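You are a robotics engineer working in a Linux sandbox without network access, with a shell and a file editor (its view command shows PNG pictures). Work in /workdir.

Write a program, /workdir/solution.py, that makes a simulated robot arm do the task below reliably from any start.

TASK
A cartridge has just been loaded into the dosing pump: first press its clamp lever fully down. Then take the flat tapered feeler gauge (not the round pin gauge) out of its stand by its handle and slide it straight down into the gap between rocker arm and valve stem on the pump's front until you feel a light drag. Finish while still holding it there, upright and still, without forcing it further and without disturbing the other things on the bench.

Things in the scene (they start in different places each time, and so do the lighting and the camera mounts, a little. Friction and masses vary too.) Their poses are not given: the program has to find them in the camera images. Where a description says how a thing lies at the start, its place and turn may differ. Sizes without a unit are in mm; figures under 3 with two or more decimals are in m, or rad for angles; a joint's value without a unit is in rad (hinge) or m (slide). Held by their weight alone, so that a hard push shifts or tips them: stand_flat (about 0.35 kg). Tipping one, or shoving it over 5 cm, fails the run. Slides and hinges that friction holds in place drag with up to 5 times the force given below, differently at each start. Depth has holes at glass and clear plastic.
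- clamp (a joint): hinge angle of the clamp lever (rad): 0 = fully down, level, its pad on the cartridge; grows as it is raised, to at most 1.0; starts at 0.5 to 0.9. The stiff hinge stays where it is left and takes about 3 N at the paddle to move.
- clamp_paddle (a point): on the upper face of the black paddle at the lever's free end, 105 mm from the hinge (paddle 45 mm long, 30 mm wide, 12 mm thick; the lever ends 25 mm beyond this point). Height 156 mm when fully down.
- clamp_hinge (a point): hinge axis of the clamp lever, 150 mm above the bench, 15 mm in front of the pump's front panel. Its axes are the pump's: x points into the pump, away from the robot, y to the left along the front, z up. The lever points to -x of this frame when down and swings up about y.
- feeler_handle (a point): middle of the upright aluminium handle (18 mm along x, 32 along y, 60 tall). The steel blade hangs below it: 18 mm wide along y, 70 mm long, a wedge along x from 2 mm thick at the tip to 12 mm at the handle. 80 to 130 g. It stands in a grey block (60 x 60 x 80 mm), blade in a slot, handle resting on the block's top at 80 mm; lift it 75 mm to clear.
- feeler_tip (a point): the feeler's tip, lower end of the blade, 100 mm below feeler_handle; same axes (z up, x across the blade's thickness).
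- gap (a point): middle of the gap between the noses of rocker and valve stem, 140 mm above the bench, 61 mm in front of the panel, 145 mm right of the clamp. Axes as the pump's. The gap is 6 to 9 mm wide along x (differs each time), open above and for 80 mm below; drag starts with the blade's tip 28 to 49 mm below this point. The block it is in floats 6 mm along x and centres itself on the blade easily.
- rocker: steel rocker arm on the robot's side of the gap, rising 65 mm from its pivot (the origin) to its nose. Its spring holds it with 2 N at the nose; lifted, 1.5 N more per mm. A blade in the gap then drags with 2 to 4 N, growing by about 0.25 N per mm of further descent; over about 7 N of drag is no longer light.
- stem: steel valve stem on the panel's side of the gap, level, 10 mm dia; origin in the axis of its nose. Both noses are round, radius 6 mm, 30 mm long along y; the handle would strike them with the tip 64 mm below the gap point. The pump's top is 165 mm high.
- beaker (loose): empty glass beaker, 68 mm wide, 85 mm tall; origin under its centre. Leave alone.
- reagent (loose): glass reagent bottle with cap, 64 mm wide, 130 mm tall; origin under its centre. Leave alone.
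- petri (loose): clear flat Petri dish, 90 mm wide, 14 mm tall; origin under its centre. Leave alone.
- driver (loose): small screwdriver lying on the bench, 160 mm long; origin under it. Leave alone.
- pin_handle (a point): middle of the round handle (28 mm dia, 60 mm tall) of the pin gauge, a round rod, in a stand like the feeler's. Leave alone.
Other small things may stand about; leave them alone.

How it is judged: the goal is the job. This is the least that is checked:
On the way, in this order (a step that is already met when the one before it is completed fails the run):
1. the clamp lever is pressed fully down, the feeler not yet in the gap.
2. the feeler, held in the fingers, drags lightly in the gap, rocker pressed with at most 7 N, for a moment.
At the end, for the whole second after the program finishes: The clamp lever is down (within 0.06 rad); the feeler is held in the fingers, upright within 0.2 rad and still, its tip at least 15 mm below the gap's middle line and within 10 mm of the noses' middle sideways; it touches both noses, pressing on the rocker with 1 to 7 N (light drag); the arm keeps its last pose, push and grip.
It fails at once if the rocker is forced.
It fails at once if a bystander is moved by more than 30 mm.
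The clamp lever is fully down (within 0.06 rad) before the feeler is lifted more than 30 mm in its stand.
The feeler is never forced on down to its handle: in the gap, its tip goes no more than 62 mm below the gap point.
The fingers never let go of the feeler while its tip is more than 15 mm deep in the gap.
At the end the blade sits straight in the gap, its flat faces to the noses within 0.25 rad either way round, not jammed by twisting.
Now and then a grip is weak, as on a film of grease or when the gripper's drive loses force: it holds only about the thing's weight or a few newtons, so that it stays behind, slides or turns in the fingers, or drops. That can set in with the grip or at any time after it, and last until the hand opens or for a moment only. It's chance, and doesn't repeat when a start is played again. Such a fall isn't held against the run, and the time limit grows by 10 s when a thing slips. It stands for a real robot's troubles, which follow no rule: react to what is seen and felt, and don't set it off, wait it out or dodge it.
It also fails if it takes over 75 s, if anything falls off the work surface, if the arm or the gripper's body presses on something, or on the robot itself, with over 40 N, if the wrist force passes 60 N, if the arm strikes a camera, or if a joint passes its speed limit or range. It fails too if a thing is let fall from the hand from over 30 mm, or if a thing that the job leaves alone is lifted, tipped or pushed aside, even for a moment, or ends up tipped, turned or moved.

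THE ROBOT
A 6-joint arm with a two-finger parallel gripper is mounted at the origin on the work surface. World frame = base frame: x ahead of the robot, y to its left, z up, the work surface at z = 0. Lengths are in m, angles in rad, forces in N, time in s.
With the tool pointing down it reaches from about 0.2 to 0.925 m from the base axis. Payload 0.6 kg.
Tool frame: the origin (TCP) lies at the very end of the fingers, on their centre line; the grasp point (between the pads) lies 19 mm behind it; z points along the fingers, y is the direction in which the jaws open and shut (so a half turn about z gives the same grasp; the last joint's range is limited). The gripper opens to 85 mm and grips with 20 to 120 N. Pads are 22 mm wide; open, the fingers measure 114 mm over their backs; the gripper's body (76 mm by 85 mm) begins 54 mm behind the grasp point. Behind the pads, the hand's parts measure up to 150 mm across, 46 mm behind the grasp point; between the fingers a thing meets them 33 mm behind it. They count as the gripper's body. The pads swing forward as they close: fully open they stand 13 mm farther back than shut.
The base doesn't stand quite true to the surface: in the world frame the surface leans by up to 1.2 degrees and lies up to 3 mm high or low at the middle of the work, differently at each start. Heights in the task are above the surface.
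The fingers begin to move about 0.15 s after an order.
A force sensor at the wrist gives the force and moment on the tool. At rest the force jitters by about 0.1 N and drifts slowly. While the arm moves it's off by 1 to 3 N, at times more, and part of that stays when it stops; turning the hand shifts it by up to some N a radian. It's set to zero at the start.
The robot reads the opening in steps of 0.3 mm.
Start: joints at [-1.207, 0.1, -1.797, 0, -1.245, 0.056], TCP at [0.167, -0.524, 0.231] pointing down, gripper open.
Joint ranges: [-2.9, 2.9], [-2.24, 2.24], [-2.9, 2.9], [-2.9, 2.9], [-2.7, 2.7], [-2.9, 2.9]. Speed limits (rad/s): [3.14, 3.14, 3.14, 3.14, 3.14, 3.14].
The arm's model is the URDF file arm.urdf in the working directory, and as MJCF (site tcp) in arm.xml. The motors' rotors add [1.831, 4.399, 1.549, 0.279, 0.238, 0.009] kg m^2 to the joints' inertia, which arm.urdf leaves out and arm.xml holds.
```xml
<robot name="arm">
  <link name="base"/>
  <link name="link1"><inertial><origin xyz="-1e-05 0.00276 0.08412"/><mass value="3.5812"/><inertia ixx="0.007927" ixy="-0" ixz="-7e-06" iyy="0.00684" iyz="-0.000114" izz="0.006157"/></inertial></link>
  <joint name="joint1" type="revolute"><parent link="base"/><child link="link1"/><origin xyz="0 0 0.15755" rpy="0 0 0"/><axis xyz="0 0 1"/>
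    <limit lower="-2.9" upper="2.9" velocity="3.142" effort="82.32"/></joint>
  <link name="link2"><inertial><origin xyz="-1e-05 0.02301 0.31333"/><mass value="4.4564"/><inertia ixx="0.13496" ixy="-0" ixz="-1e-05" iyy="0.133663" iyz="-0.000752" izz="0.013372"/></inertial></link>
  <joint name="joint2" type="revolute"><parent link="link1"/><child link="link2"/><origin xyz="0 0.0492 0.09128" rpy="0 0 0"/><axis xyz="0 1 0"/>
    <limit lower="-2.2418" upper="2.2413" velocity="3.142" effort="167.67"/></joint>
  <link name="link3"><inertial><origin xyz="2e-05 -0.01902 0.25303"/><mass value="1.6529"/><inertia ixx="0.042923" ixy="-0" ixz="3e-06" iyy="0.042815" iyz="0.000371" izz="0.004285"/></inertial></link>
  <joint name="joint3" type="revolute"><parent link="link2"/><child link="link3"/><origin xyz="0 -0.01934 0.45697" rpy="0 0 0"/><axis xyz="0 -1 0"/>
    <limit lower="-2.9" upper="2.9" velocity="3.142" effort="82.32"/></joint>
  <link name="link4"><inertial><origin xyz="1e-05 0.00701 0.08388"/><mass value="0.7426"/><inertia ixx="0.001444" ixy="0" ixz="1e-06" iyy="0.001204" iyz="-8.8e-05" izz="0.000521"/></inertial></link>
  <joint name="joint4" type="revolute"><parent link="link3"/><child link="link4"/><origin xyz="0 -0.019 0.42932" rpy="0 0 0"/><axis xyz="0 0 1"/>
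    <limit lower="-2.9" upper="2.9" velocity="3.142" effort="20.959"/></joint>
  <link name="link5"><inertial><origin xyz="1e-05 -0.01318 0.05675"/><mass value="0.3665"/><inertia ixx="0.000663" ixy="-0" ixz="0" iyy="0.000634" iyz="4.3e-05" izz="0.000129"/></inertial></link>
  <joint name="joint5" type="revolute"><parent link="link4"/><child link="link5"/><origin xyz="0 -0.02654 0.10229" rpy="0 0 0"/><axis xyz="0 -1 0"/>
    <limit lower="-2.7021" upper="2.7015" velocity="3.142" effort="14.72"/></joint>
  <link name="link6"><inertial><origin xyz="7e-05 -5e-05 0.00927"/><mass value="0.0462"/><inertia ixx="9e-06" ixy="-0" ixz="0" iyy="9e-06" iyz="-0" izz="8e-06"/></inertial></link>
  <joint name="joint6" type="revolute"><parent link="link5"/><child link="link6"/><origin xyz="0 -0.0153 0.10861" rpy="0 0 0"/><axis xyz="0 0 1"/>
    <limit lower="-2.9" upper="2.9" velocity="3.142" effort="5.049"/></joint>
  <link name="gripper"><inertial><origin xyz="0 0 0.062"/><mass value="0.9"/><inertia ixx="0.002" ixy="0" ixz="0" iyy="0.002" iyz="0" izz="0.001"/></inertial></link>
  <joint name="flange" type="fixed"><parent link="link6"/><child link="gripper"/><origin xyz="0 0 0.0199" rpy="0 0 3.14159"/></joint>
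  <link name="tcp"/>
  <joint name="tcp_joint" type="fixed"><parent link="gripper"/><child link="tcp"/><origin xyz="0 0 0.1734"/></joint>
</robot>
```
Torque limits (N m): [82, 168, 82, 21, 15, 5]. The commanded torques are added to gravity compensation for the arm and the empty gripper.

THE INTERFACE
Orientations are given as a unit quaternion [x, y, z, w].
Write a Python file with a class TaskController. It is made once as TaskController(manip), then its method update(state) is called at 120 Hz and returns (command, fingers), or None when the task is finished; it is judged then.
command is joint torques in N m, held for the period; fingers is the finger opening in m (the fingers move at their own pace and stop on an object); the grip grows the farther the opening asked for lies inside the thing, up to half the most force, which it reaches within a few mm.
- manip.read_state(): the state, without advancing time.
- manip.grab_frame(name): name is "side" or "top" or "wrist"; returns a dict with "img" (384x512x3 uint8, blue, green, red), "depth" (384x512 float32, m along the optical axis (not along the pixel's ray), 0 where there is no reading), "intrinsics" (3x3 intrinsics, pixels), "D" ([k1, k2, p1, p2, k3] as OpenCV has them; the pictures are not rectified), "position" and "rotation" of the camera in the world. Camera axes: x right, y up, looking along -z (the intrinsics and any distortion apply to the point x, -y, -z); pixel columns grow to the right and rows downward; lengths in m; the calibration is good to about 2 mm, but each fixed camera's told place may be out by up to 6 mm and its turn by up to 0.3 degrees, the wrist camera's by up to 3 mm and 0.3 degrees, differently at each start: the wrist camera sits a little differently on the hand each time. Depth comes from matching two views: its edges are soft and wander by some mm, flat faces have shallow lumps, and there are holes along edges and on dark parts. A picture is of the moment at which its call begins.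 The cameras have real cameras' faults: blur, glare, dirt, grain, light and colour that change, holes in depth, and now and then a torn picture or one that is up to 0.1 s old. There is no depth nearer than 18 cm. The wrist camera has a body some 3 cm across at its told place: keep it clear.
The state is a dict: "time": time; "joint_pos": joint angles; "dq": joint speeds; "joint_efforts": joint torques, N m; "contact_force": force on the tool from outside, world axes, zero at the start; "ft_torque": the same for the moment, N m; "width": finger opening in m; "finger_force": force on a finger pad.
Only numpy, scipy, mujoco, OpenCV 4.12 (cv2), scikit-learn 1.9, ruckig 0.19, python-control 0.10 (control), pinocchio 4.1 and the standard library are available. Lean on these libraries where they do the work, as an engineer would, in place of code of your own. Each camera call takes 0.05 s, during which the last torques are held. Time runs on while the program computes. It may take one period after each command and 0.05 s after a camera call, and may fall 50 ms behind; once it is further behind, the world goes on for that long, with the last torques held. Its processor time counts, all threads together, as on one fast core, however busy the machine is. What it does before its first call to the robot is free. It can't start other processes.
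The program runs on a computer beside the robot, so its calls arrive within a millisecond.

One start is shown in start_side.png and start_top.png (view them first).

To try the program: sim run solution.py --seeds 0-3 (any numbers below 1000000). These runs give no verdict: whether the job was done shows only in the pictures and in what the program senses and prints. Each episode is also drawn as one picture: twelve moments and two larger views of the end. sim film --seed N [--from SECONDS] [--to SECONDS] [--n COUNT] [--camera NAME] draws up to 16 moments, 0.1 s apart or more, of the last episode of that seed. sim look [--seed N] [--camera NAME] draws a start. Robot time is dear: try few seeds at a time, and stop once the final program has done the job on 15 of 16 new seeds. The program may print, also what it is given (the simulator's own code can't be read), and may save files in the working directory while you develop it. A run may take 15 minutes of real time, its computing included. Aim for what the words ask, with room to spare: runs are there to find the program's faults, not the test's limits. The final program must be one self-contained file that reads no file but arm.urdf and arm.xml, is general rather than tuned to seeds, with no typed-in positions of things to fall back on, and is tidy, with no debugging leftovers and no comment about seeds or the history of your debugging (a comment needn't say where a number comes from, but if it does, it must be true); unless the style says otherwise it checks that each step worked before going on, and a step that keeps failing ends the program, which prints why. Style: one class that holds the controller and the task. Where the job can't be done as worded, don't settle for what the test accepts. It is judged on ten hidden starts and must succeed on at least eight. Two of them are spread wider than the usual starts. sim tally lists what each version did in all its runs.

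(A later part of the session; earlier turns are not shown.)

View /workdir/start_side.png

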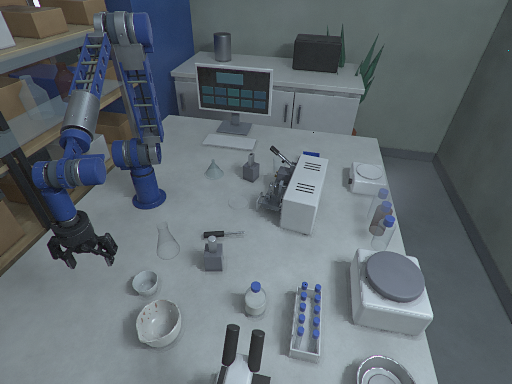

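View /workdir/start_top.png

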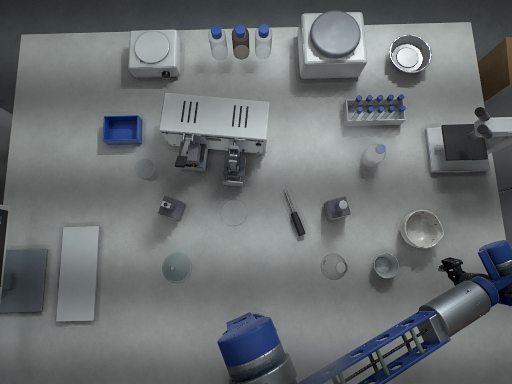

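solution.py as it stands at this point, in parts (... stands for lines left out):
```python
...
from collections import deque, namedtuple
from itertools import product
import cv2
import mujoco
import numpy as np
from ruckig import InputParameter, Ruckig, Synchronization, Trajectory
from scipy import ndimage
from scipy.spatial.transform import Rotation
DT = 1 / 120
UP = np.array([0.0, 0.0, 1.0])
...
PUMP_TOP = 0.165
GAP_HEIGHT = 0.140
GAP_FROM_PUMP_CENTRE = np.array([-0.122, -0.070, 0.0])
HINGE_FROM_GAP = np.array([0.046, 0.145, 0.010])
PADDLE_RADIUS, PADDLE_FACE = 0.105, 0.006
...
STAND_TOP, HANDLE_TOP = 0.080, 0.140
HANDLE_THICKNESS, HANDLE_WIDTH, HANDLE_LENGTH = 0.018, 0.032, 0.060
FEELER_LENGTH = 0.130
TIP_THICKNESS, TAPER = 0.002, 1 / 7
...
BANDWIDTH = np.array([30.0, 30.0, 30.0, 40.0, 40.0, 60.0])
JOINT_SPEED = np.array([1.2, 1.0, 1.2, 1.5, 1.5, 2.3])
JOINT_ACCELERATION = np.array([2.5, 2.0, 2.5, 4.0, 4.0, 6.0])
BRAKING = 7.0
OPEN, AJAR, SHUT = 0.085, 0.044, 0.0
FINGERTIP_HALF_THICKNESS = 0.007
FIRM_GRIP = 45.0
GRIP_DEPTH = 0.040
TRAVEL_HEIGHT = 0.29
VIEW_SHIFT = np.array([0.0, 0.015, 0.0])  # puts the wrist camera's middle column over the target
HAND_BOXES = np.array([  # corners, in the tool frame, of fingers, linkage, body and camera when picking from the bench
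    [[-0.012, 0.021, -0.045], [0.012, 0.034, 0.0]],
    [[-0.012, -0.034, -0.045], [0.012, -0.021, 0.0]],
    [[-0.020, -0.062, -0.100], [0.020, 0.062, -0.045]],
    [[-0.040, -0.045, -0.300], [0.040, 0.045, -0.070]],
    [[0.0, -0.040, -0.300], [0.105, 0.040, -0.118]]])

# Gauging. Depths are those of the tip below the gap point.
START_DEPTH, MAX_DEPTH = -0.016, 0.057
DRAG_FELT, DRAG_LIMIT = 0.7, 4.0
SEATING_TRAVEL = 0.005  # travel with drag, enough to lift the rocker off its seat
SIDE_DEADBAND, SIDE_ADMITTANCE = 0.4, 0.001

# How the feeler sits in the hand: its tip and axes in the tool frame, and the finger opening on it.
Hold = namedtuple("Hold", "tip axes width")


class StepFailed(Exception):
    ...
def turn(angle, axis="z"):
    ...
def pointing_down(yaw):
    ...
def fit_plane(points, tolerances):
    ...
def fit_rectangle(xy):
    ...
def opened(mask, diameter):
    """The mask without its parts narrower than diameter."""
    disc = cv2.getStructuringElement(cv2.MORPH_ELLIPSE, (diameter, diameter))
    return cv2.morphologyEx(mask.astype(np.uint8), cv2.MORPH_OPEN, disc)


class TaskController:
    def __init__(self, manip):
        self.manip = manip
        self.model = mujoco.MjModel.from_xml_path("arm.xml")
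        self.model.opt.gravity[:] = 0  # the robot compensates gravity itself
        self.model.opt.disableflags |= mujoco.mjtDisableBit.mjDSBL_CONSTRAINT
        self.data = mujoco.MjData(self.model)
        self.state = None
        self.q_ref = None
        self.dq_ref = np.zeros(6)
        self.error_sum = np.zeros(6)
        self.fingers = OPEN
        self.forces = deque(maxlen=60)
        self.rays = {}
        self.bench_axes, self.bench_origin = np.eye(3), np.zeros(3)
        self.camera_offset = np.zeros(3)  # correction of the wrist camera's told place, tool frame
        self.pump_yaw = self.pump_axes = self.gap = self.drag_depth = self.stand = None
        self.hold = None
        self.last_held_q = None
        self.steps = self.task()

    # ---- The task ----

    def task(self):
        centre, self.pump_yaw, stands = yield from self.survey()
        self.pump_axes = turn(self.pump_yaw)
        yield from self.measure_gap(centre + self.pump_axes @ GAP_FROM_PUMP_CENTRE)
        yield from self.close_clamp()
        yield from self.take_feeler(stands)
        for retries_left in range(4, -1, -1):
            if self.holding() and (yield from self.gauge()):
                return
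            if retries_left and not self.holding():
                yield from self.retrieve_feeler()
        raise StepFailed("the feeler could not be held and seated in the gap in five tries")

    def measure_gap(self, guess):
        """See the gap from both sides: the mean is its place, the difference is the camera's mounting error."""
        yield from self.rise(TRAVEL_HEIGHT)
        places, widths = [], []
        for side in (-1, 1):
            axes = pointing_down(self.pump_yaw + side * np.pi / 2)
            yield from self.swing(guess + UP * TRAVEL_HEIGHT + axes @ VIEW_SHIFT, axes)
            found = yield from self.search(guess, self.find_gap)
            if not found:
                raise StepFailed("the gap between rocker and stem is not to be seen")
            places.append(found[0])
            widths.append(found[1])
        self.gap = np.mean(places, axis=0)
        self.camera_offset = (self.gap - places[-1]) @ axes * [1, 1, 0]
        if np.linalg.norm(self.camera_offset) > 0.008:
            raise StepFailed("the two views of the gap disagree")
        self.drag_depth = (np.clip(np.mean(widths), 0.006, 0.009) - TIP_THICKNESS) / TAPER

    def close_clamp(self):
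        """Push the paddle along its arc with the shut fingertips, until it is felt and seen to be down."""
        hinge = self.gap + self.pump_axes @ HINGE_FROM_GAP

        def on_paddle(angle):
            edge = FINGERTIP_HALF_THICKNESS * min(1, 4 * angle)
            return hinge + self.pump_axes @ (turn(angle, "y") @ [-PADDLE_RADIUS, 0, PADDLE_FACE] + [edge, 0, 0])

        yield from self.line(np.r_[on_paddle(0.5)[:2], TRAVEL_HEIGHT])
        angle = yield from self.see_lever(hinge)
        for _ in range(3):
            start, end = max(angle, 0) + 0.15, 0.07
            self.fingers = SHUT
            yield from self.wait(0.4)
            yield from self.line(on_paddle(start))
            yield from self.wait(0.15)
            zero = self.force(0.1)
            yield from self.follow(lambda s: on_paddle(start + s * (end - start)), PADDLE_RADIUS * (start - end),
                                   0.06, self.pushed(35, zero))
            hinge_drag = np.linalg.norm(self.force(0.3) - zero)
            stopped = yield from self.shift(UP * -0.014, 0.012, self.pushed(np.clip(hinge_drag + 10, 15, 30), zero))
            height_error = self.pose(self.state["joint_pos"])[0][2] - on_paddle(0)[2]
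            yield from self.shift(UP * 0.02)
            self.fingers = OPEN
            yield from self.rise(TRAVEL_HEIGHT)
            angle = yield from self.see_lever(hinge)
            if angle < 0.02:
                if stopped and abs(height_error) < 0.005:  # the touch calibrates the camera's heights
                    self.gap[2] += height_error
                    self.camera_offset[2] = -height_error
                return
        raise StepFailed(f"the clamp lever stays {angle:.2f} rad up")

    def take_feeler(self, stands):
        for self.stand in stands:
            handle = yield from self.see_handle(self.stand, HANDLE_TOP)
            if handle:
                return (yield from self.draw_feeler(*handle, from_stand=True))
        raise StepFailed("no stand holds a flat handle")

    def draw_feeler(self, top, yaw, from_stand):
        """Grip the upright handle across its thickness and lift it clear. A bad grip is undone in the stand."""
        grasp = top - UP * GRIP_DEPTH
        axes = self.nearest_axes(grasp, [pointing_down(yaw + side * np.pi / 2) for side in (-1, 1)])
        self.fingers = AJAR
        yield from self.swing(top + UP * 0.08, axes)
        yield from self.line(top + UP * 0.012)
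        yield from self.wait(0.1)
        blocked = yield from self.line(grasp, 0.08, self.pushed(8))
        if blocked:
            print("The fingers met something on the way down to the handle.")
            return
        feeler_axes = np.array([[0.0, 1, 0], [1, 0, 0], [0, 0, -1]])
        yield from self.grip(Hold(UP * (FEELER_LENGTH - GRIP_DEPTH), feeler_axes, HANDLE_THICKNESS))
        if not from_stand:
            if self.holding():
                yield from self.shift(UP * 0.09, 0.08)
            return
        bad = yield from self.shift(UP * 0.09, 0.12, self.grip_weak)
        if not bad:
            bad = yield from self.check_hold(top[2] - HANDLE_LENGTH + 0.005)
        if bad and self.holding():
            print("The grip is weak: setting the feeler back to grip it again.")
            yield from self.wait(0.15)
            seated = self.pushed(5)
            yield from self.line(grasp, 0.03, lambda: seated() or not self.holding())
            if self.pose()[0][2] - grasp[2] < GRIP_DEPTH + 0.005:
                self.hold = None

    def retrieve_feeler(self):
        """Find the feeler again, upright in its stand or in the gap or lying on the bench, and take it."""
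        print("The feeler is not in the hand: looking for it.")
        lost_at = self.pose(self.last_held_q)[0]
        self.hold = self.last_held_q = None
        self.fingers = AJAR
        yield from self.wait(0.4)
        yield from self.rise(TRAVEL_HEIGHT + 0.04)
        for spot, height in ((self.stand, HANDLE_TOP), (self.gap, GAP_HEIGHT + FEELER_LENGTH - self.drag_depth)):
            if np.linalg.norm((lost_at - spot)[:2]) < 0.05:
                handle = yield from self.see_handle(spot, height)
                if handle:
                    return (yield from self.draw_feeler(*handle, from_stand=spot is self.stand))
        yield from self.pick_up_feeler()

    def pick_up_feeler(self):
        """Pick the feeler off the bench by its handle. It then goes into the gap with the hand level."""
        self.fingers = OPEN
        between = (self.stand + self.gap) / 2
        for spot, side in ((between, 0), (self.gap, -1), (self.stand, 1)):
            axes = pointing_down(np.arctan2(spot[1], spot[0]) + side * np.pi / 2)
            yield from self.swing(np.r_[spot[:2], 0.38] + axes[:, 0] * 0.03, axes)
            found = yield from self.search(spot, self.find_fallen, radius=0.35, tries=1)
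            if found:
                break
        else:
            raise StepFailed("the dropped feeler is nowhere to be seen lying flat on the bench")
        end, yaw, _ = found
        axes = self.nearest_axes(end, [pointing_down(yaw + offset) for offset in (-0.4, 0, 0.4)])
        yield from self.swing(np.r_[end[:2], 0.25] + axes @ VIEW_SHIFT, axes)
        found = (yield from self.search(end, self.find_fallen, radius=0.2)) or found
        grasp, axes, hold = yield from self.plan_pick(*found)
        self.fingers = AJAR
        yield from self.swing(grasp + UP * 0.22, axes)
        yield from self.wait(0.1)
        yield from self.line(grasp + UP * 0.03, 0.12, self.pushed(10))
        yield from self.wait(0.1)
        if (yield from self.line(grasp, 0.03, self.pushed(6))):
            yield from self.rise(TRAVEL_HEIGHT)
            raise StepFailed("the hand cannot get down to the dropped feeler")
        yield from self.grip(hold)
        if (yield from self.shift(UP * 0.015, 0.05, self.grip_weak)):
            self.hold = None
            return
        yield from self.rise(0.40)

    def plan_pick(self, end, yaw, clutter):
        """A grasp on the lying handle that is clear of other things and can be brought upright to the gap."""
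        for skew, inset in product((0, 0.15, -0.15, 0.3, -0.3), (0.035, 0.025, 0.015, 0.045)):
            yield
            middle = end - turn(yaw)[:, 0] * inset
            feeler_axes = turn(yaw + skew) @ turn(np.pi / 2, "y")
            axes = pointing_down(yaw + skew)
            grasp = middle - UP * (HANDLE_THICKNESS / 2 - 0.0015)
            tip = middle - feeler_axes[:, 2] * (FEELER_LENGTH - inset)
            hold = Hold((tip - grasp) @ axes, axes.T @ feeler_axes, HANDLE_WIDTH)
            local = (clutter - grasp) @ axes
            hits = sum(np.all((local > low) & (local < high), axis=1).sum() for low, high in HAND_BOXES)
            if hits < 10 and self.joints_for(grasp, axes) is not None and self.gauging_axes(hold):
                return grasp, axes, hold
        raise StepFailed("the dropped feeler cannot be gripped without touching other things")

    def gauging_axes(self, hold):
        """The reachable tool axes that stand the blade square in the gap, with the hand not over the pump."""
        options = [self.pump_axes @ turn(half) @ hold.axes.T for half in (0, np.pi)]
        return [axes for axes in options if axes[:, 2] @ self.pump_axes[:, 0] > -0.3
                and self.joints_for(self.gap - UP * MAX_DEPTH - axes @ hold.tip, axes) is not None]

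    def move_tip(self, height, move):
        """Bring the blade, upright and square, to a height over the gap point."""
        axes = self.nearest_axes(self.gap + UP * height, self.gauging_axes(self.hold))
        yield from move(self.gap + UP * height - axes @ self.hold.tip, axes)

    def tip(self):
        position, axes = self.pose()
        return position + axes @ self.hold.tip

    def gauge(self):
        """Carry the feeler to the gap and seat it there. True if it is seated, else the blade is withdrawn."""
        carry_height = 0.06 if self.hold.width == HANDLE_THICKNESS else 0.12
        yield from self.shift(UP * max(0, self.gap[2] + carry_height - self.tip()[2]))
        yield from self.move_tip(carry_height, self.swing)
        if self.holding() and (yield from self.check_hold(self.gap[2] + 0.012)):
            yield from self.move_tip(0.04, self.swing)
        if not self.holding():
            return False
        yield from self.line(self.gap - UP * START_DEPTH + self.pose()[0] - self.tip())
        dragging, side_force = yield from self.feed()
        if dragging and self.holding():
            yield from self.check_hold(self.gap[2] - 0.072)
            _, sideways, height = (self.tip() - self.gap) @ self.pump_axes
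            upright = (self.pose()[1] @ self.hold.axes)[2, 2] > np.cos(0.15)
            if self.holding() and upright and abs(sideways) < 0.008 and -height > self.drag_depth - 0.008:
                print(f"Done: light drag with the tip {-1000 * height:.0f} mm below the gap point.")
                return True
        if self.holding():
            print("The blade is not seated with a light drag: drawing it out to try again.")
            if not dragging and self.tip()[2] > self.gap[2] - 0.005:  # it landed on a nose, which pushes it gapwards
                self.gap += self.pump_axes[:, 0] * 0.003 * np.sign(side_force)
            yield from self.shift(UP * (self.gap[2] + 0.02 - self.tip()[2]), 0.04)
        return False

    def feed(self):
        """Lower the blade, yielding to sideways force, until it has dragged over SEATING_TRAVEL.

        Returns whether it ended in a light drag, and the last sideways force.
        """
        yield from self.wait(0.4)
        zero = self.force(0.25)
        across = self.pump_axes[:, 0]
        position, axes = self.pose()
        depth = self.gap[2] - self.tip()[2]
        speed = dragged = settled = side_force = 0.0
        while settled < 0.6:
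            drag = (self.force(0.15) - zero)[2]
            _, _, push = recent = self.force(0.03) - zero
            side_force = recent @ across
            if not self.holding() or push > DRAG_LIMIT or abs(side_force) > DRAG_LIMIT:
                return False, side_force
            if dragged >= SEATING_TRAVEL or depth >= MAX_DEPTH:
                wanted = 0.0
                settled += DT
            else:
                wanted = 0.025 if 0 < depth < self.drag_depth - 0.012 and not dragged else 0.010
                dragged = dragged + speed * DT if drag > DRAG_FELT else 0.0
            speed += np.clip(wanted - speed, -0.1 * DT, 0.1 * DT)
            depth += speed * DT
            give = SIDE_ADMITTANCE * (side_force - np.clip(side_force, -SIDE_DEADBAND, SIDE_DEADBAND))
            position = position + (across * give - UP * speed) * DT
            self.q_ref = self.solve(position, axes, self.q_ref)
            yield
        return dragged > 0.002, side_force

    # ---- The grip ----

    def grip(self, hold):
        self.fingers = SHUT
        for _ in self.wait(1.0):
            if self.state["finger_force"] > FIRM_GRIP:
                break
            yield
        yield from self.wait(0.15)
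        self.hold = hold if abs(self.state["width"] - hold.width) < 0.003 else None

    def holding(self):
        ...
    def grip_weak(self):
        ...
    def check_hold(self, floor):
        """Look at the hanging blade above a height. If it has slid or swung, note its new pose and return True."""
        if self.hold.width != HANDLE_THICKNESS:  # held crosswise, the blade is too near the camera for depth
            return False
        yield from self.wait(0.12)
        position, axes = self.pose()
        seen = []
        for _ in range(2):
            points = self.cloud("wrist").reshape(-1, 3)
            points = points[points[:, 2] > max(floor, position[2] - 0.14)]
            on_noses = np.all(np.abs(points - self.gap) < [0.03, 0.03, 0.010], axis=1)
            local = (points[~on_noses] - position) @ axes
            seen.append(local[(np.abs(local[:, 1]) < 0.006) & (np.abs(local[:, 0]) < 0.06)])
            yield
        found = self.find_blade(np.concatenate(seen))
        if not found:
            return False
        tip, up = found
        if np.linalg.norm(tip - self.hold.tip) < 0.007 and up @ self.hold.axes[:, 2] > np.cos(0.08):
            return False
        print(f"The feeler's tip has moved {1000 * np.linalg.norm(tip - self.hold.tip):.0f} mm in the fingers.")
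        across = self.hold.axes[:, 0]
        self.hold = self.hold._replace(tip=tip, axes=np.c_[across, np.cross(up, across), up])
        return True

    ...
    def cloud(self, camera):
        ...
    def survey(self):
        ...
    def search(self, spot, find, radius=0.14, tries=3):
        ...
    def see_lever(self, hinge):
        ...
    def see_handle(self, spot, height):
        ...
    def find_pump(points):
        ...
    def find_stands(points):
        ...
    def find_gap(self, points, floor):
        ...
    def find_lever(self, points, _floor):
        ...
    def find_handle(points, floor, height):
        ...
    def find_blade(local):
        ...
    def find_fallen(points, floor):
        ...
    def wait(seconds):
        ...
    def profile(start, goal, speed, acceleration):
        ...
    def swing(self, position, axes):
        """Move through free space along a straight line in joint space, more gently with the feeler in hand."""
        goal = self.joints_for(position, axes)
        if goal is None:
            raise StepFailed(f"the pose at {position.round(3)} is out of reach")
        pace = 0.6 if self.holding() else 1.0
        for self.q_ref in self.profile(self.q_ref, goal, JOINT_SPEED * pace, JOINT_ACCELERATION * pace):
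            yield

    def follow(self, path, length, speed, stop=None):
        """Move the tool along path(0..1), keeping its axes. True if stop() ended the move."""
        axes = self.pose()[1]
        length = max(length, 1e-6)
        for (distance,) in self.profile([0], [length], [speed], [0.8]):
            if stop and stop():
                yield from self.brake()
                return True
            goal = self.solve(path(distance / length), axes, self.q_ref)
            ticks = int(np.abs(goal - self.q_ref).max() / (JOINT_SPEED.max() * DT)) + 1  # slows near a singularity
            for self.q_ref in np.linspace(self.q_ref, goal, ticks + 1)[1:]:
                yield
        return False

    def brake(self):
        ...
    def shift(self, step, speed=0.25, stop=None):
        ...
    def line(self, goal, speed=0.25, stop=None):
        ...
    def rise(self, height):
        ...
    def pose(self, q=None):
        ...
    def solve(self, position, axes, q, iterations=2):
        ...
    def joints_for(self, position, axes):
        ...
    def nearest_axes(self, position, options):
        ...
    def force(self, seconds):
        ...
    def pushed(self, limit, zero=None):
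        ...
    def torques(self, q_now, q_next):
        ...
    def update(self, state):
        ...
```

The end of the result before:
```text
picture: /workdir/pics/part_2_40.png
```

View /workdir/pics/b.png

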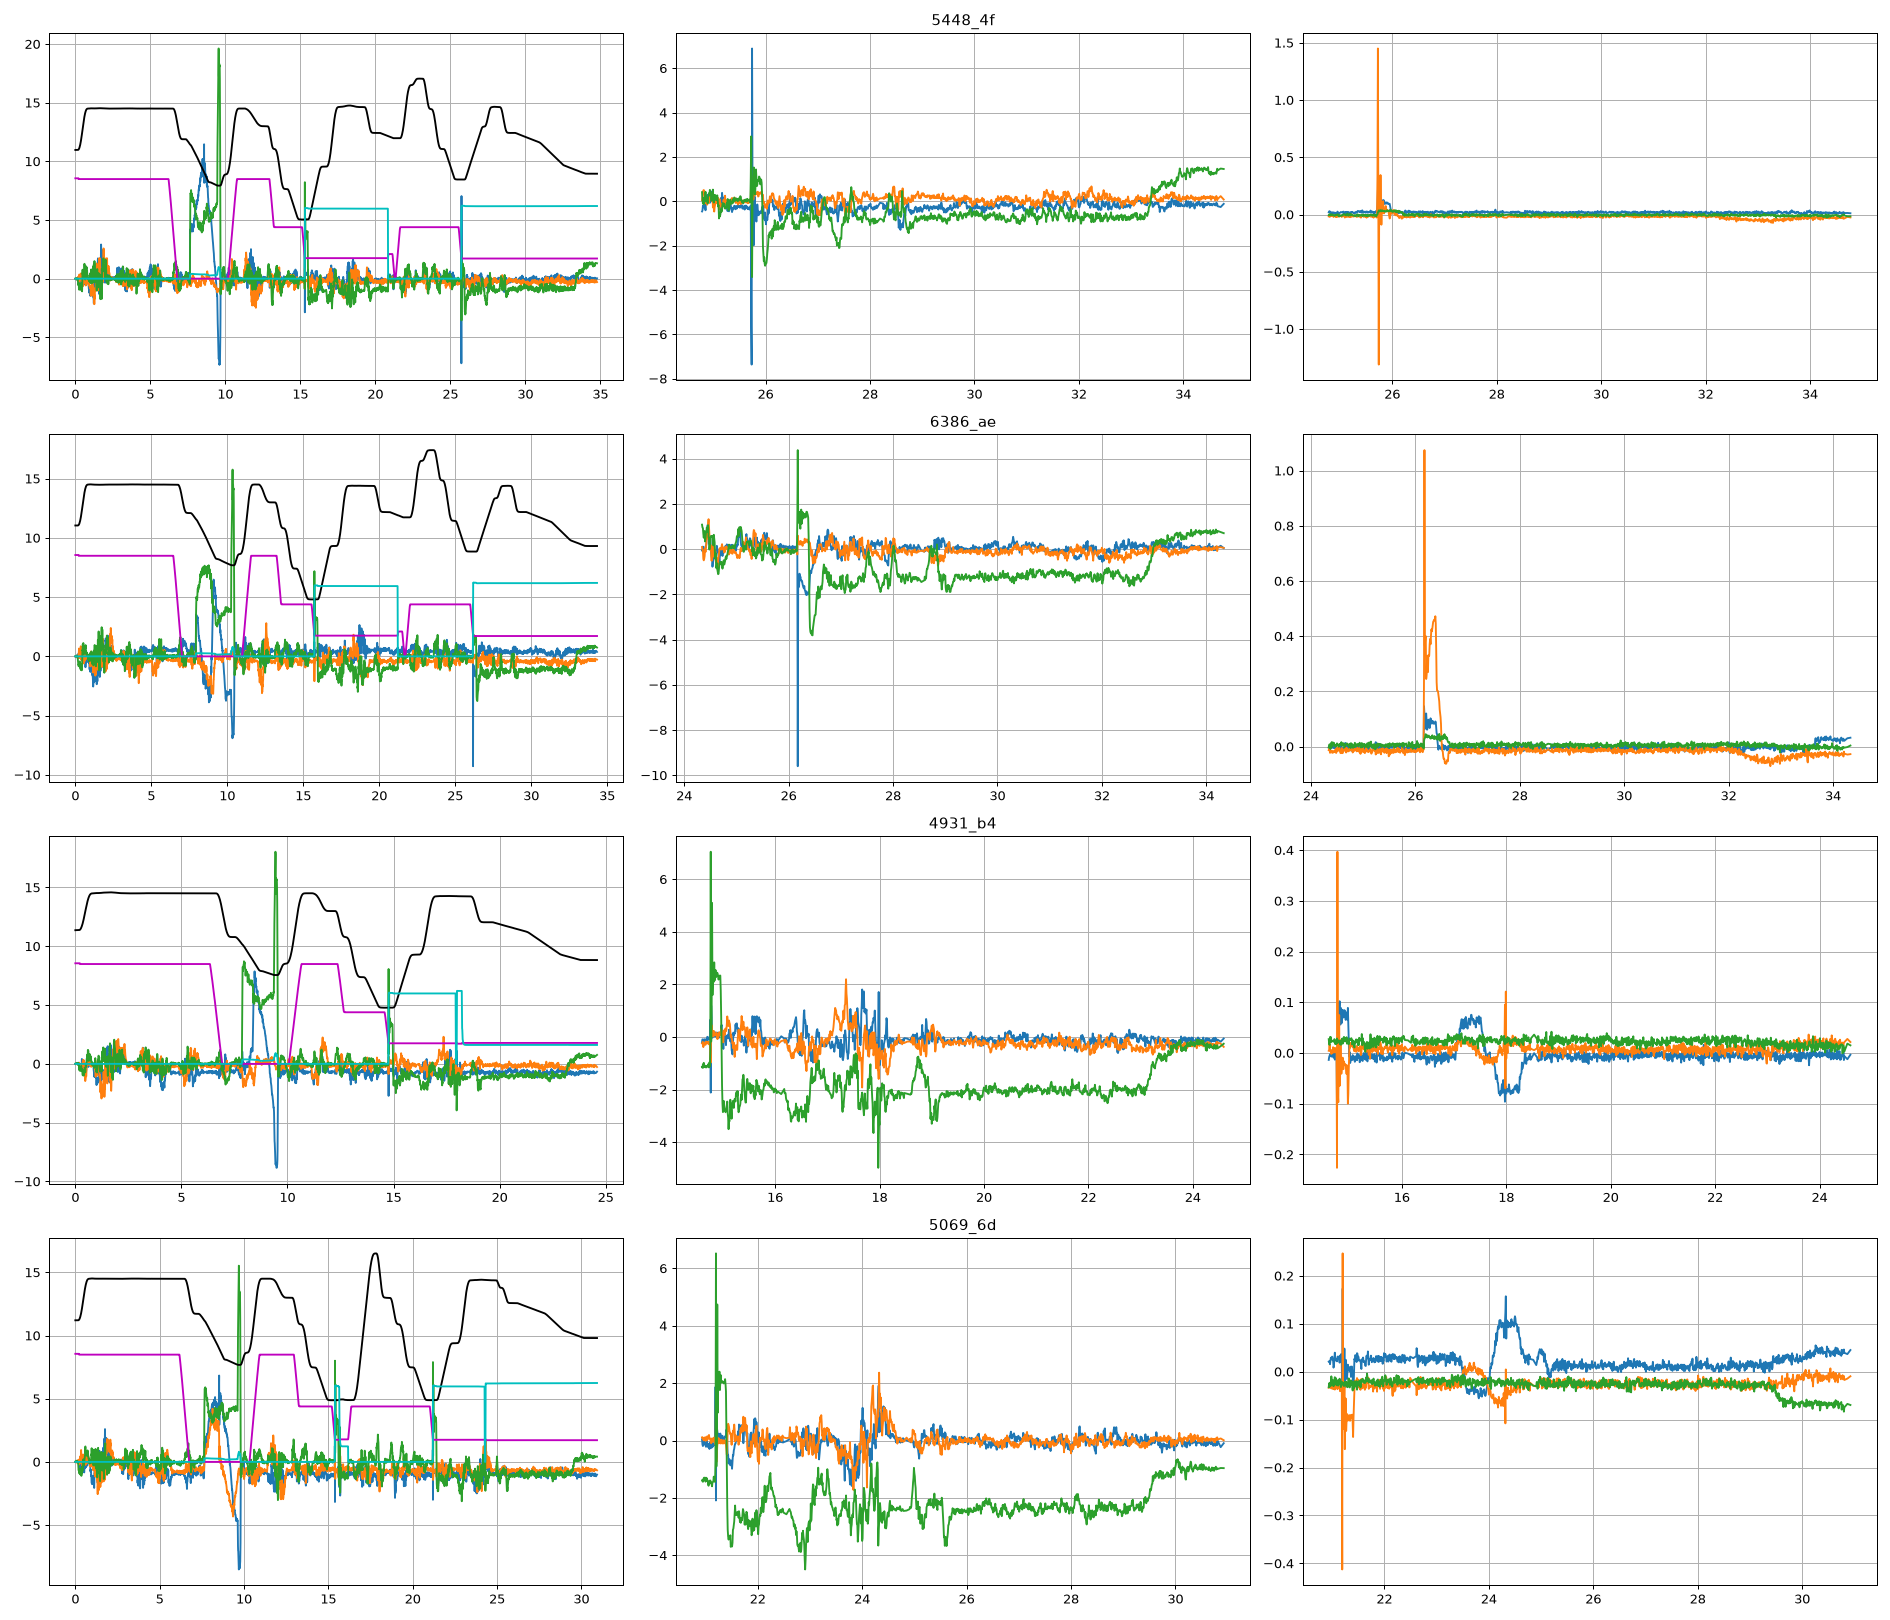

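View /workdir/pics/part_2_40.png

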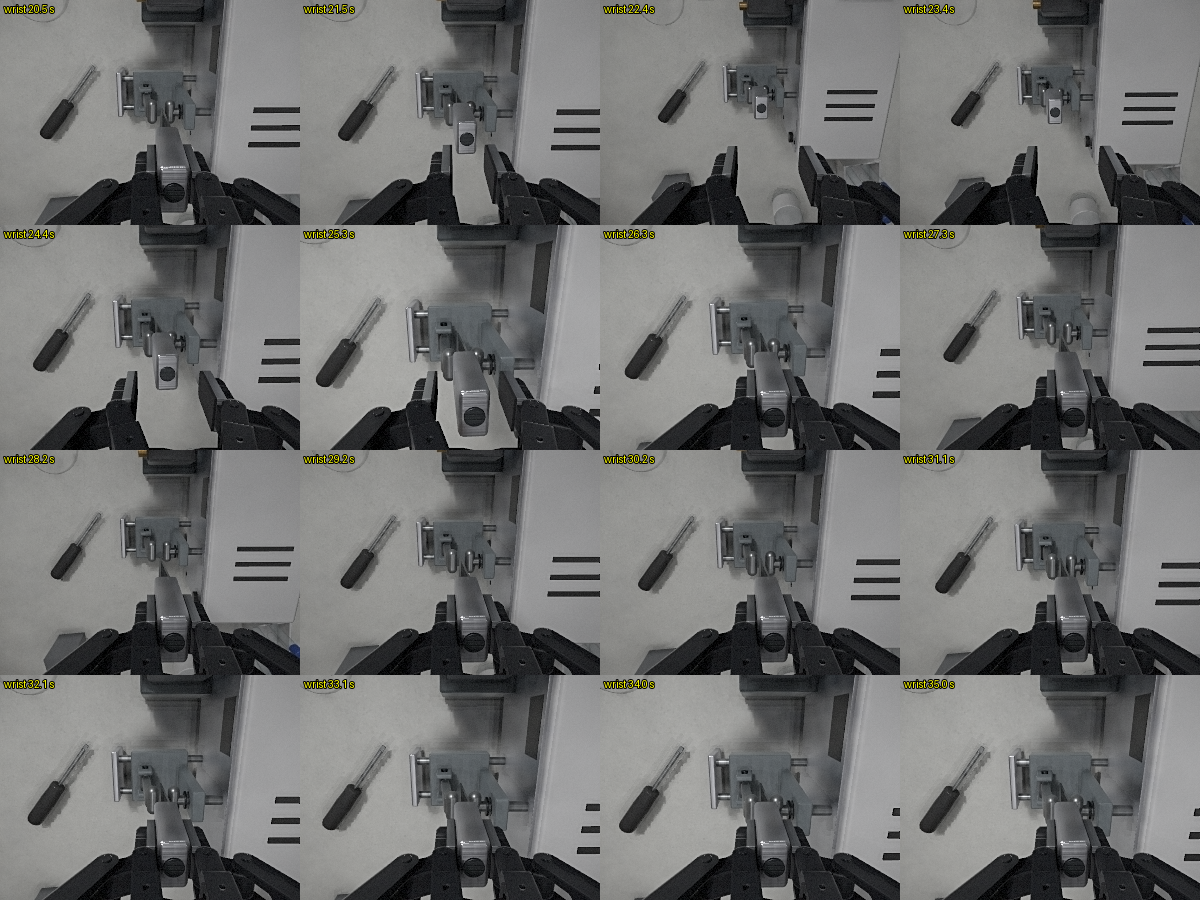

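```bash
cd /workdir; python3 - <<'E'
s=open('solution.py').read()
def r(a,b):
    global s
    assert s.count(a)==1,a
    s=s.replace(a,b)
r("np.clip(np.mean(widths), 0.006, 0.009)","np.clip(min(widths), 0.006, 0.009)")
r("""            self.fingers = SHUT
            yield from self.wait(0.4)""","""            self.fingers = SHUT
            yield from self.wait(0.6)""")
r("""DRAG_FELT, DRAG_LIMIT = 0.7, 4.0
SEATING_TRAVEL = 0.005  # travel with drag, enough to lift the rocker off its seat
""","""DRAG_FELT, DRAG_CLEAR, DRAG_LIMIT = 0.7, 1.1, 4.0
SEATING_TRAVEL, FAINT_SEATING_TRAVEL = 0.005, 0.012  # travel with a clear or only a faint drag before stopping
""")
r("""        for self.stand in stands:
            handle = yield from self.see_handle(self.stand, HANDLE_TOP)
            if handle:
""","""        for stand in stands:
            handle = yield from self.see_handle(stand, HANDLE_TOP)
            if handle:
                self.stand = stand
""")
r("""        for self.q_ref in self.profile(self.q_ref, goal, JOINT_SPEED * pace, JOINT_ACCELERATION * pace):
""","""        for q in self.profile(self.q_ref, goal, JOINT_SPEED * pace, JOINT_ACCELERATION * pace):
            self.q_ref = q
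""")
r("""            for self.q_ref in np.linspace(self.q_ref, goal, ticks + 1)[1:]:
""","""            for q in np.linspace(self.q_ref, goal, ticks + 1)[1:]:
                self.q_ref = q
""")
r("held crosswise, the blade is too near the camera for depth","held crosswise, the blade gives the wrist camera no depth")
r("def move_tip(self, height, move):","def bring_tip(self, height):")
r("""        axes = self.nearest_axes(self.gap + UP * height, self.gauging_axes(self.hold))
        yield from move(self.gap""","""        axes = self.nearest_axes(self.gap + UP * FEELER_LENGTH, self.gauging_axes(self.hold))
        yield from self.swing(self.gap""")
r("self.move_tip(carry_height, self.swing)","self.bring_tip(carry_height)")
r("self.move_tip(0.04, self.swing)","self.bring_tip(0.04)")
r("""        dragging, side_force = yield from self.feed()
        if dragging and self.holding():""","""        drag, side_force = yield from self.feed()
        if drag and self.holding():""")
r("""f"Done: light drag with the tip {-1000 * height:.0f} mm below the gap point.\"""","""f"Done: drag {drag:.1f} N, side force {side_force:.1f} N, tip {-1000 * height:.0f} mm deep.\"""")
r("if not dragging and self.tip()[2]","if not drag and self.tip()[2]")
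i=s.index("    def feed(self):"); j=s.index("    # ---- The grip")
s=s[:i]+'''    def feed(self):
        """Lower the blade, yielding to sideways force, until it has dragged for a few millimetres.

        The drag is judged while sliding, as friction relaxes at rest. Returns the drag (None if the
        blade was blocked, lost or never dragged) and the last sideways force.
        """
        yield from self.wait(0.4)
        zero = self.force(0.25)
        across = self.pump_axes[:, 0]
        position, axes = self.pose()
        depth = self.gap[2] - self.tip()[2]
        speed = drag = dragged = settled = side_force = 0.0
        while settled < 0.6:
            recent = self.force(0.03) - zero
            side_force = recent @ across
            if not self.holding() or max(recent[2], abs(side_force)) > DRAG_LIMIT:
                return None, side_force
            if depth >= MAX_DEPTH or dragged >= (SEATING_TRAVEL if drag > DRAG_CLEAR else FAINT_SEATING_TRAVEL):
                wanted = 0.0
                settled += DT
            else:
                drag = (self.force(0.15) - zero)[2]
                dragged = dragged + speed * DT if drag > DRAG_FELT else 0.0
                wanted = 0.025 if 0 < depth < self.drag_depth - 0.012 and not dragged else 0.010
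            speed += np.clip(wanted - speed, -0.1 * DT, 0.1 * DT)
            depth += speed * DT
            give = SIDE_ADMITTANCE * (side_force - np.clip(side_force, -SIDE_DEADBAND, SIDE_DEADBAND))
            position = position + (across * give - UP * speed) * DT
            self.q_ref = self.solve(position, axes, self.q_ref)
            yield
        return (drag if dragged > 0.002 else None), side_force

'''+s[j:]
r("""        self.pump_yaw = self.pump_axes = self.gap = self.drag_depth = self.stand = None
""","""        self.pump_yaw = self.pump_axes = self.gap = self.stand = None
        self.drag_depth = None  # where the gap's seen width says the drag will start
""")
open('solution.py','w').write(s)
E
awk 'length>120' solution.py; sim run solution.py --seeds 1000-1007
```

```text
            stands += [new for new in self.find_stands(points) if all(np.linalg.norm(new - old) > 0.05 for old in stands)]
seed 1000: ran (27.04 s)
  peaks (forces smoothed over 0.04 s; joint_speed as a share of its limit): {'wrist_N': 17.07, 'joint_speed': 0.69}
  printed:
    Done: drag 1.2 N, side force -0.0 N, tip 38 mm deep.
seed 1001: ran (26.66 s)
  peaks (forces smoothed over 0.04 s; joint_speed as a share of its limit): {'wrist_N': 15.35, 'joint_speed': 0.69}
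  printed:
    Done: drag 1.6 N, side force -0.2 N, tip 38 mm deep.
seed 1002: ran (26.84 s)
  peaks (forces smoothed over 0.04 s; joint_speed as a share of its limit): {'wrist_N': 19.25, 'joint_speed': 0.69}
  printed:
    Done: drag 1.7 N, side force -0.2 N, tip 45 mm deep.
seed 1003: ran (26.71 s)
  peaks (forces smoothed over 0.04 s; joint_speed as a share of its limit): {'wrist_N': 14.76, 'joint_speed': 0.69}
  printed:
    Done: drag 1.6 N, side force -0.2 N, tip 49 mm deep.
seed 1004: ran (27.47 s)
  peaks (forces smoothed over 0.04 s; joint_speed as a share of its limit): {'wrist_N': 19.67, 'joint_speed': 0.69}
  printed:
    Done: drag 1.7 N, side force 0.0 N, tip 52 mm deep.
seed 1005: ran (27.5 s)
  peaks (forces smoothed over 0.04 s; joint_speed as a share of its limit): {'wrist_N': 23.43, 'joint_speed': 0.69}
  printed:
    Done: drag 1.7 N, side force -0.0 N, tip 54 mm deep.
seed 1006: ran (26.62 s)
  peaks (forces smoothed over 0.04 s; joint_speed as a share of its limit): {'wrist_N': 19.29, 'joint_speed': 0.69}
  printed:
    Done: drag 1.4 N, side force -0.4 N, tip 40 mm deep.
seed 1007: ran (27.52 s)
  peaks (forces smoothed over 0.04 s; joint_speed as a share of its limit): {'wrist_N': 16.91, 'joint_speed': 0.69}
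  printed:
    Done: drag 1.8 N, side force -0.2 N, tip 53 mm deep.
seed 1000 drawn, picture: /workdir/pics/film_46_1000.png
seed 1001 drawn, picture: /workdir/pics/film_46_1001.png
seed 1002 drawn, picture: /workdir/pics/film_46_1002.png
seed 1003 drawn, picture: /workdir/pics/film_46_1003.png
seed 1004 drawn, picture: /workdir/pics/film_46_1004.png
seed 1005 drawn, picture: /workdir/pics/film_46_1005.png
seed 1006 drawn, picture: /workdir/pics/film_46_1006.png
seed 1007 drawn, picture: /workdir/pics/film_46_1007.png
8 run
```

```bash
cd /workdir; sim run solution.py --seeds 1008-1015 | grep -v drawn; python3 - <<'E'
import cv2,glob,numpy as np
fs=[sorted(glob.glob(f'/workdir/pics/film_*_{s}.png'))[-1] for s in range(1000,1016)]
T=[]
for f in fs:
    im=cv2.imread(f); w=im[675+60:675+420,170:470]; t=cv2.resize(im[675+40:675+340,740:1060],(384,360))
    x=np.hstack([w,t]); x=(255*(x/255)**.7).astype(np.uint8); cv2.putText(x,f[-8:-4],(5,20),0,.7,(0,255,255),2); T.append(x)
for k in(0,1): cv2.imwrite(f'/workdir/pics/end{k}.png',np.vstack([np.hstack(T[8*k+i:8*k+i+2]) for i in range(0,8,2)]))
E
```

View /workdir/pics/end0.png

View /workdir/pics/end1.png

```text
seed 1008: ran (27.45 s)
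  peaks (forces smoothed over 0.04 s; joint_speed as a share of its limit): {'wrist_N': 21.63, 'joint_speed': 0.69}
  printed:
    The feeler's tip has moved 7 mm in the fingers.
    Done: drag 1.4 N, side force -0.2 N, tip 52 mm deep.
seed 1009: ran (27.1 s)
  peaks (forces smoothed over 0.04 s; joint_speed as a share of its limit): {'wrist_N': 21.35, 'joint_speed': 0.69}
  printed:
    Done: drag 1.6 N, side force -0.2 N, tip 47 mm deep.
seed 1010: ran (26.48 s)
  peaks (forces smoothed over 0.04 s; joint_speed as a share of its limit): {'wrist_N': 13.53, 'joint_speed': 0.69}
  printed:
    Done: drag 1.3 N, side force 0.0 N, tip 50 mm deep.
seed 1011: ran (27.22 s)
  peaks (forces smoothed over 0.04 s; joint_speed as a share of its limit): {'wrist_N': 17.9, 'joint_speed': 0.69}
  printed:
    Done: drag 1.7 N, side force -0.2 N, tip 42 mm deep.
seed 1012: ran (26.22 s)
  peaks (forces smoothed over 0.04 s; joint_speed as a share of its limit): {'wrist_N': 13.95, 'joint_speed': 0.69}
  printed:
    Done: drag 1.6 N, side force -0.2 N, tip 44 mm deep.
seed 1013: ran (26.45 s)
  peaks (forces smoothed over 0.04 s; joint_speed as a share of its limit): {'wrist_N': 14.49, 'joint_speed': 0.69}
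  printed:
    Done: drag 1.6 N, side force 0.1 N, tip 40 mm deep.
seed 1014: ran (27.07 s)
  peaks (forces smoothed over 0.04 s; joint_speed as a share of its limit): {'wrist_N': 21.65, 'joint_speed': 0.69}
  printed:
    Done: drag 1.8 N, side force -0.1 N, tip 39 mm deep.
seed 1015: ran (26.95 s)
  peaks (forces smoothed over 0.04 s; joint_speed as a share of its limit): {'wrist_N': 17.94, 'joint_speed': 0.69}
  printed:
    Done: drag 1.7 N, side force -0.1 N, tip 36 mm deep.
8 run
```

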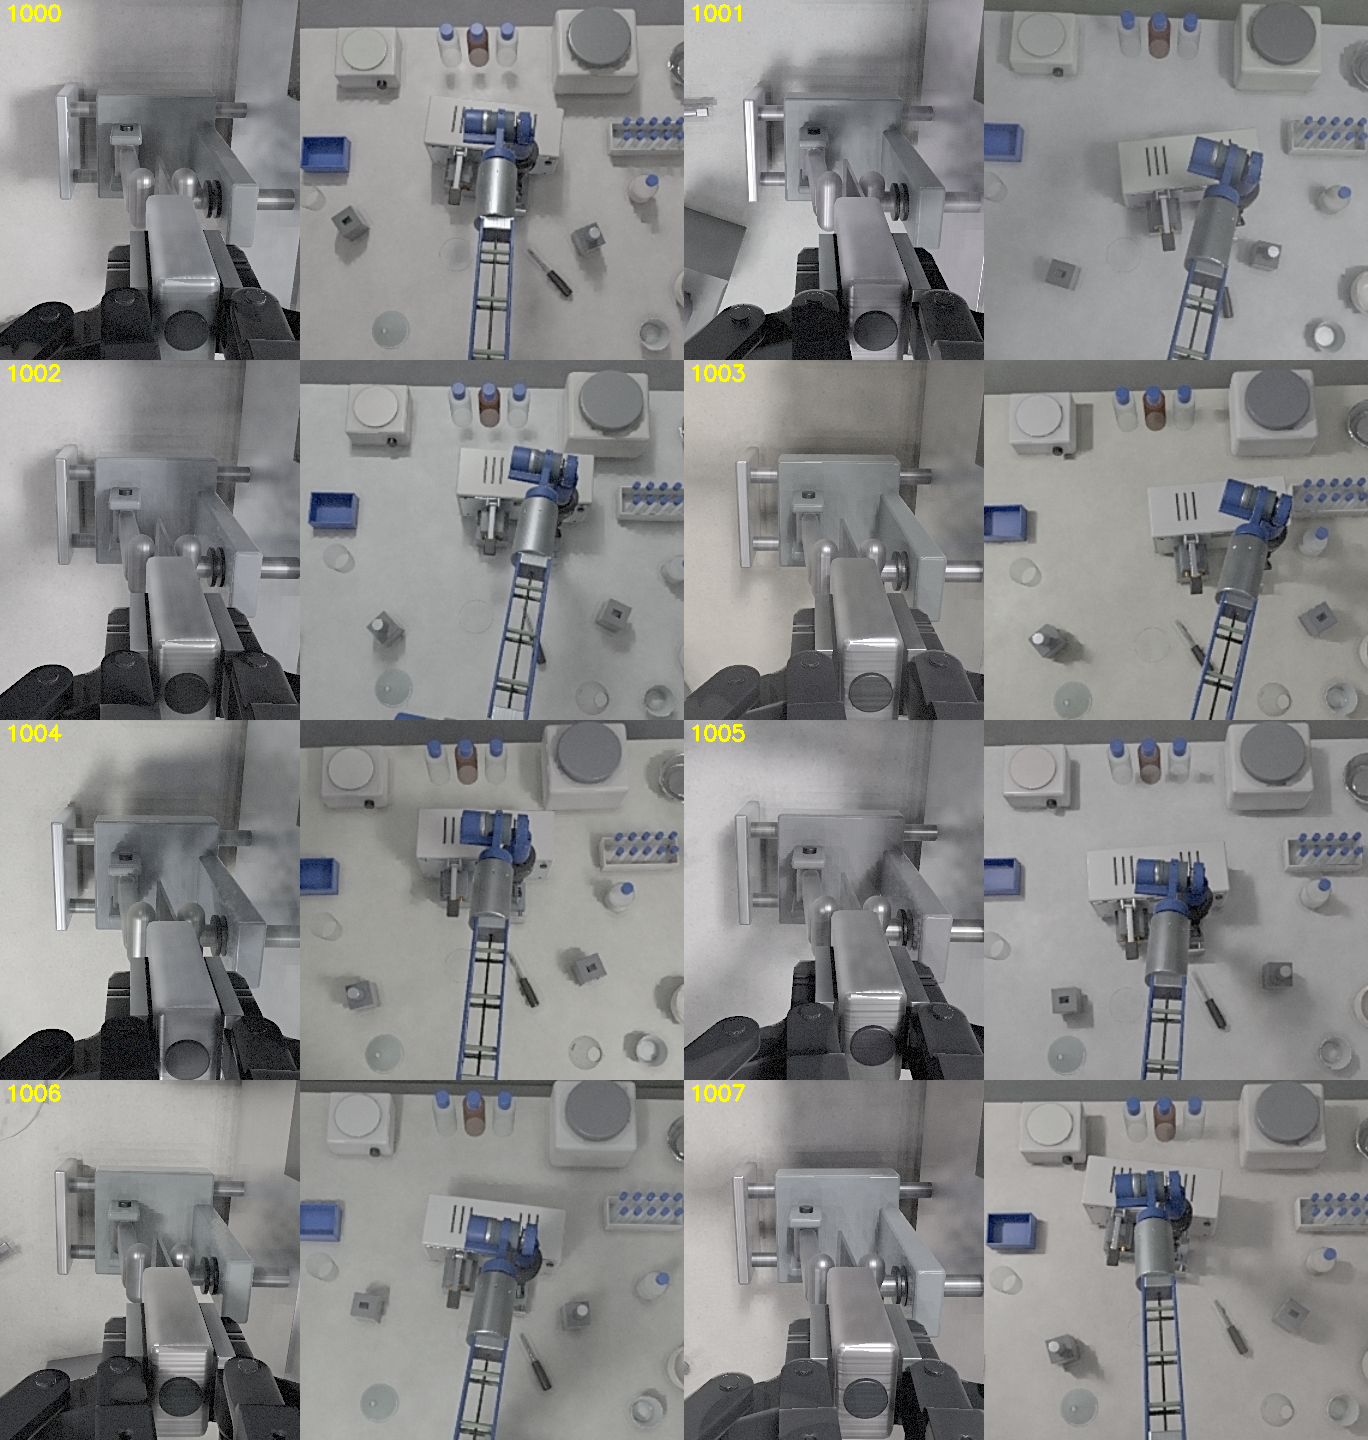

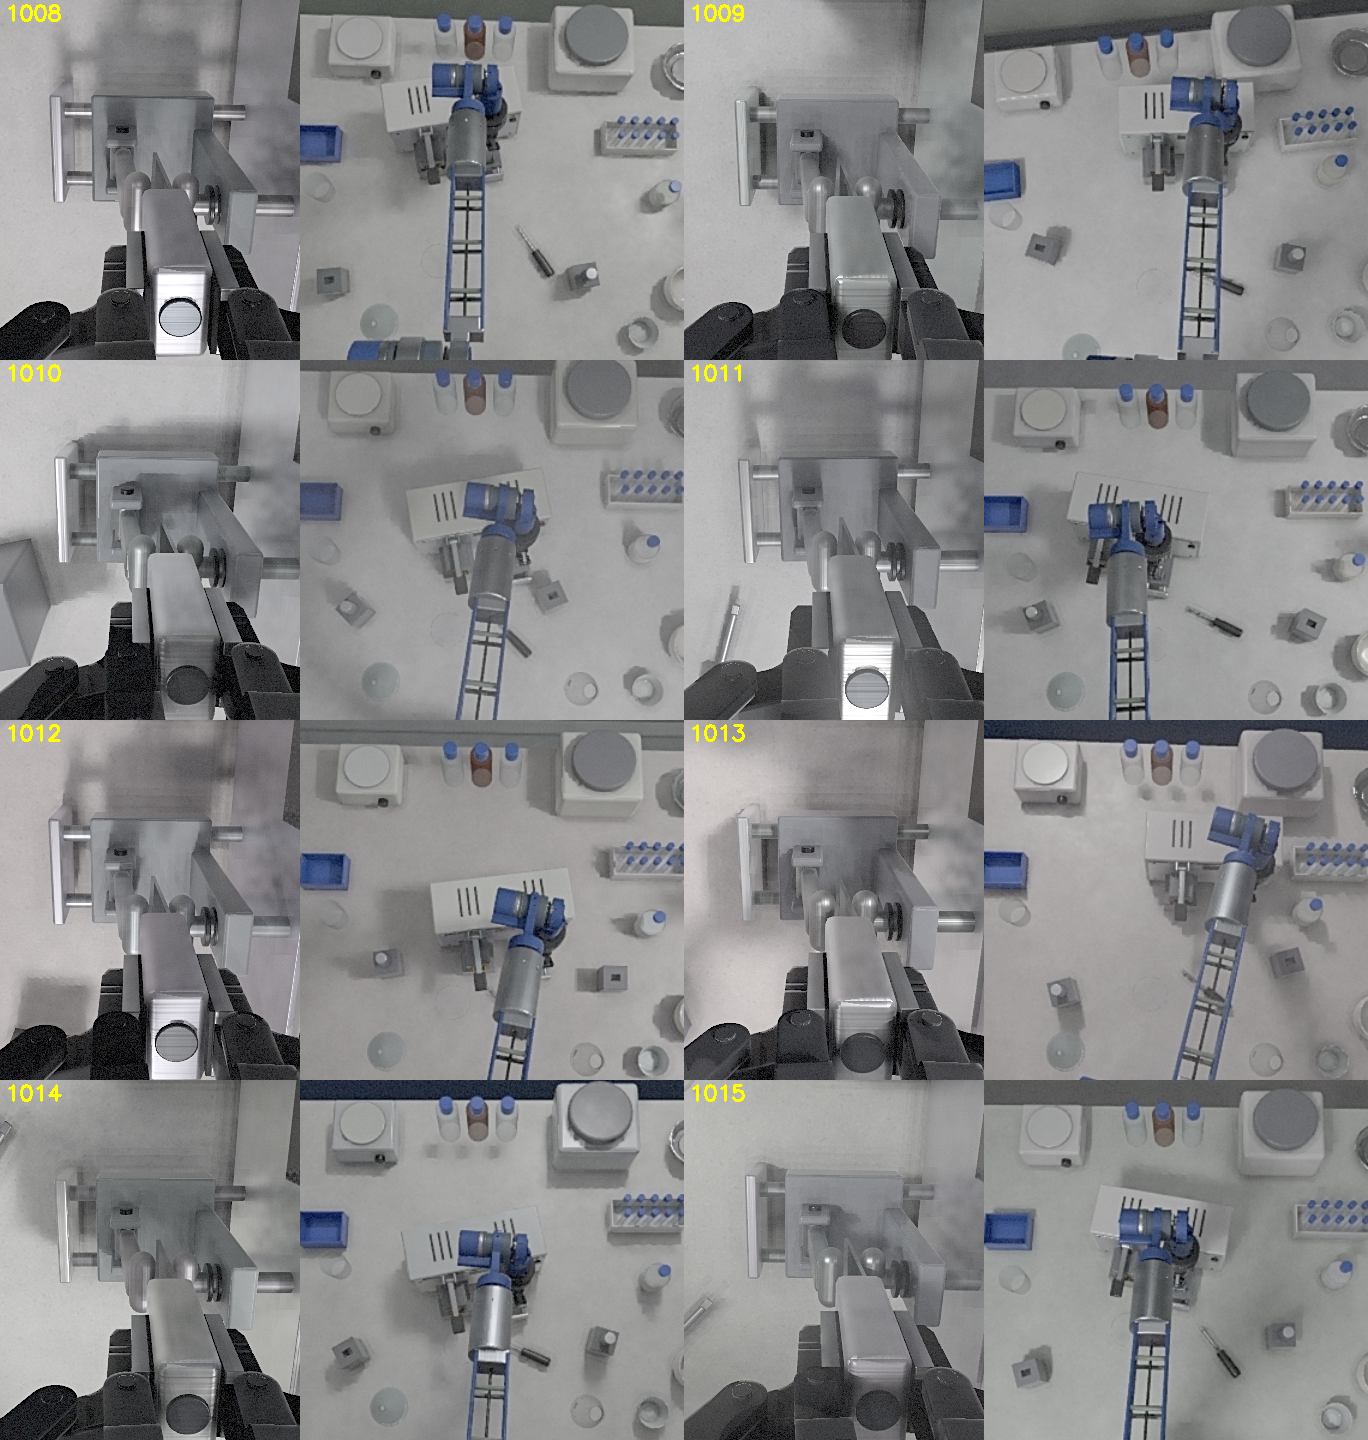

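```bash
cd /workdir; sim tally | tail -25; grep -n -i -e seed -e debug -e 'print(' -e 'open(' solution.py; wc -l solution.py
```

```text
version 1, dev/cap.py: 6 runs, on seeds 0-5; peak wrist force 0 N, highest fall 0 mm, largest shift of a thing to be left alone 0 mm
version 2, dev/ex.py: 2 runs, on seeds 0-1; peak wrist force 8 N, highest fall 0 mm, largest shift of a thing to be left alone 0 mm
version 3, dev/log.py: 15 runs, on seeds 0-8,20-23; peak wrist force 22 N, highest fall 0 mm, largest shift of a thing to be left alone 0 mm
version 4, dev/drop.py: 4 runs, on seeds 10-13; peak wrist force 3 N, highest fall 167 mm, largest shift of a thing to be left alone 88 mm
version 5, dev/inj.py: 11 runs, on seeds 30-33,40-43; peak wrist force 22 N, highest fall 168 mm, largest shift of a thing to be left alone 5 mm
version 6, solution.py as it stands: 16 runs, on seeds 1000-1015; peak wrist force 23 N, highest fall 0 mm, largest shift of a thing to be left alone 0 mm
205:            print("The fingers met something on the way down to the handle.")
217:            print("The grip is weak: setting the feeler back to grip it again.")
226:        print("The feeler is not in the hand: looking for it.")
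317:                print(f"Done: drag {drag:.1f} N, side force {side_force:.1f} N, tip {-1000 * height:.0f} mm deep.")
320:            print("The blade is not seated with a light drag: drawing it out to try again.")
395:        print(f"The feeler's tip has moved {1000 * np.linalg.norm(tip - self.hold.tip):.0f} mm in the fingers.")
728:            print(f"Stopped: {why}.")
730 solution.py
```

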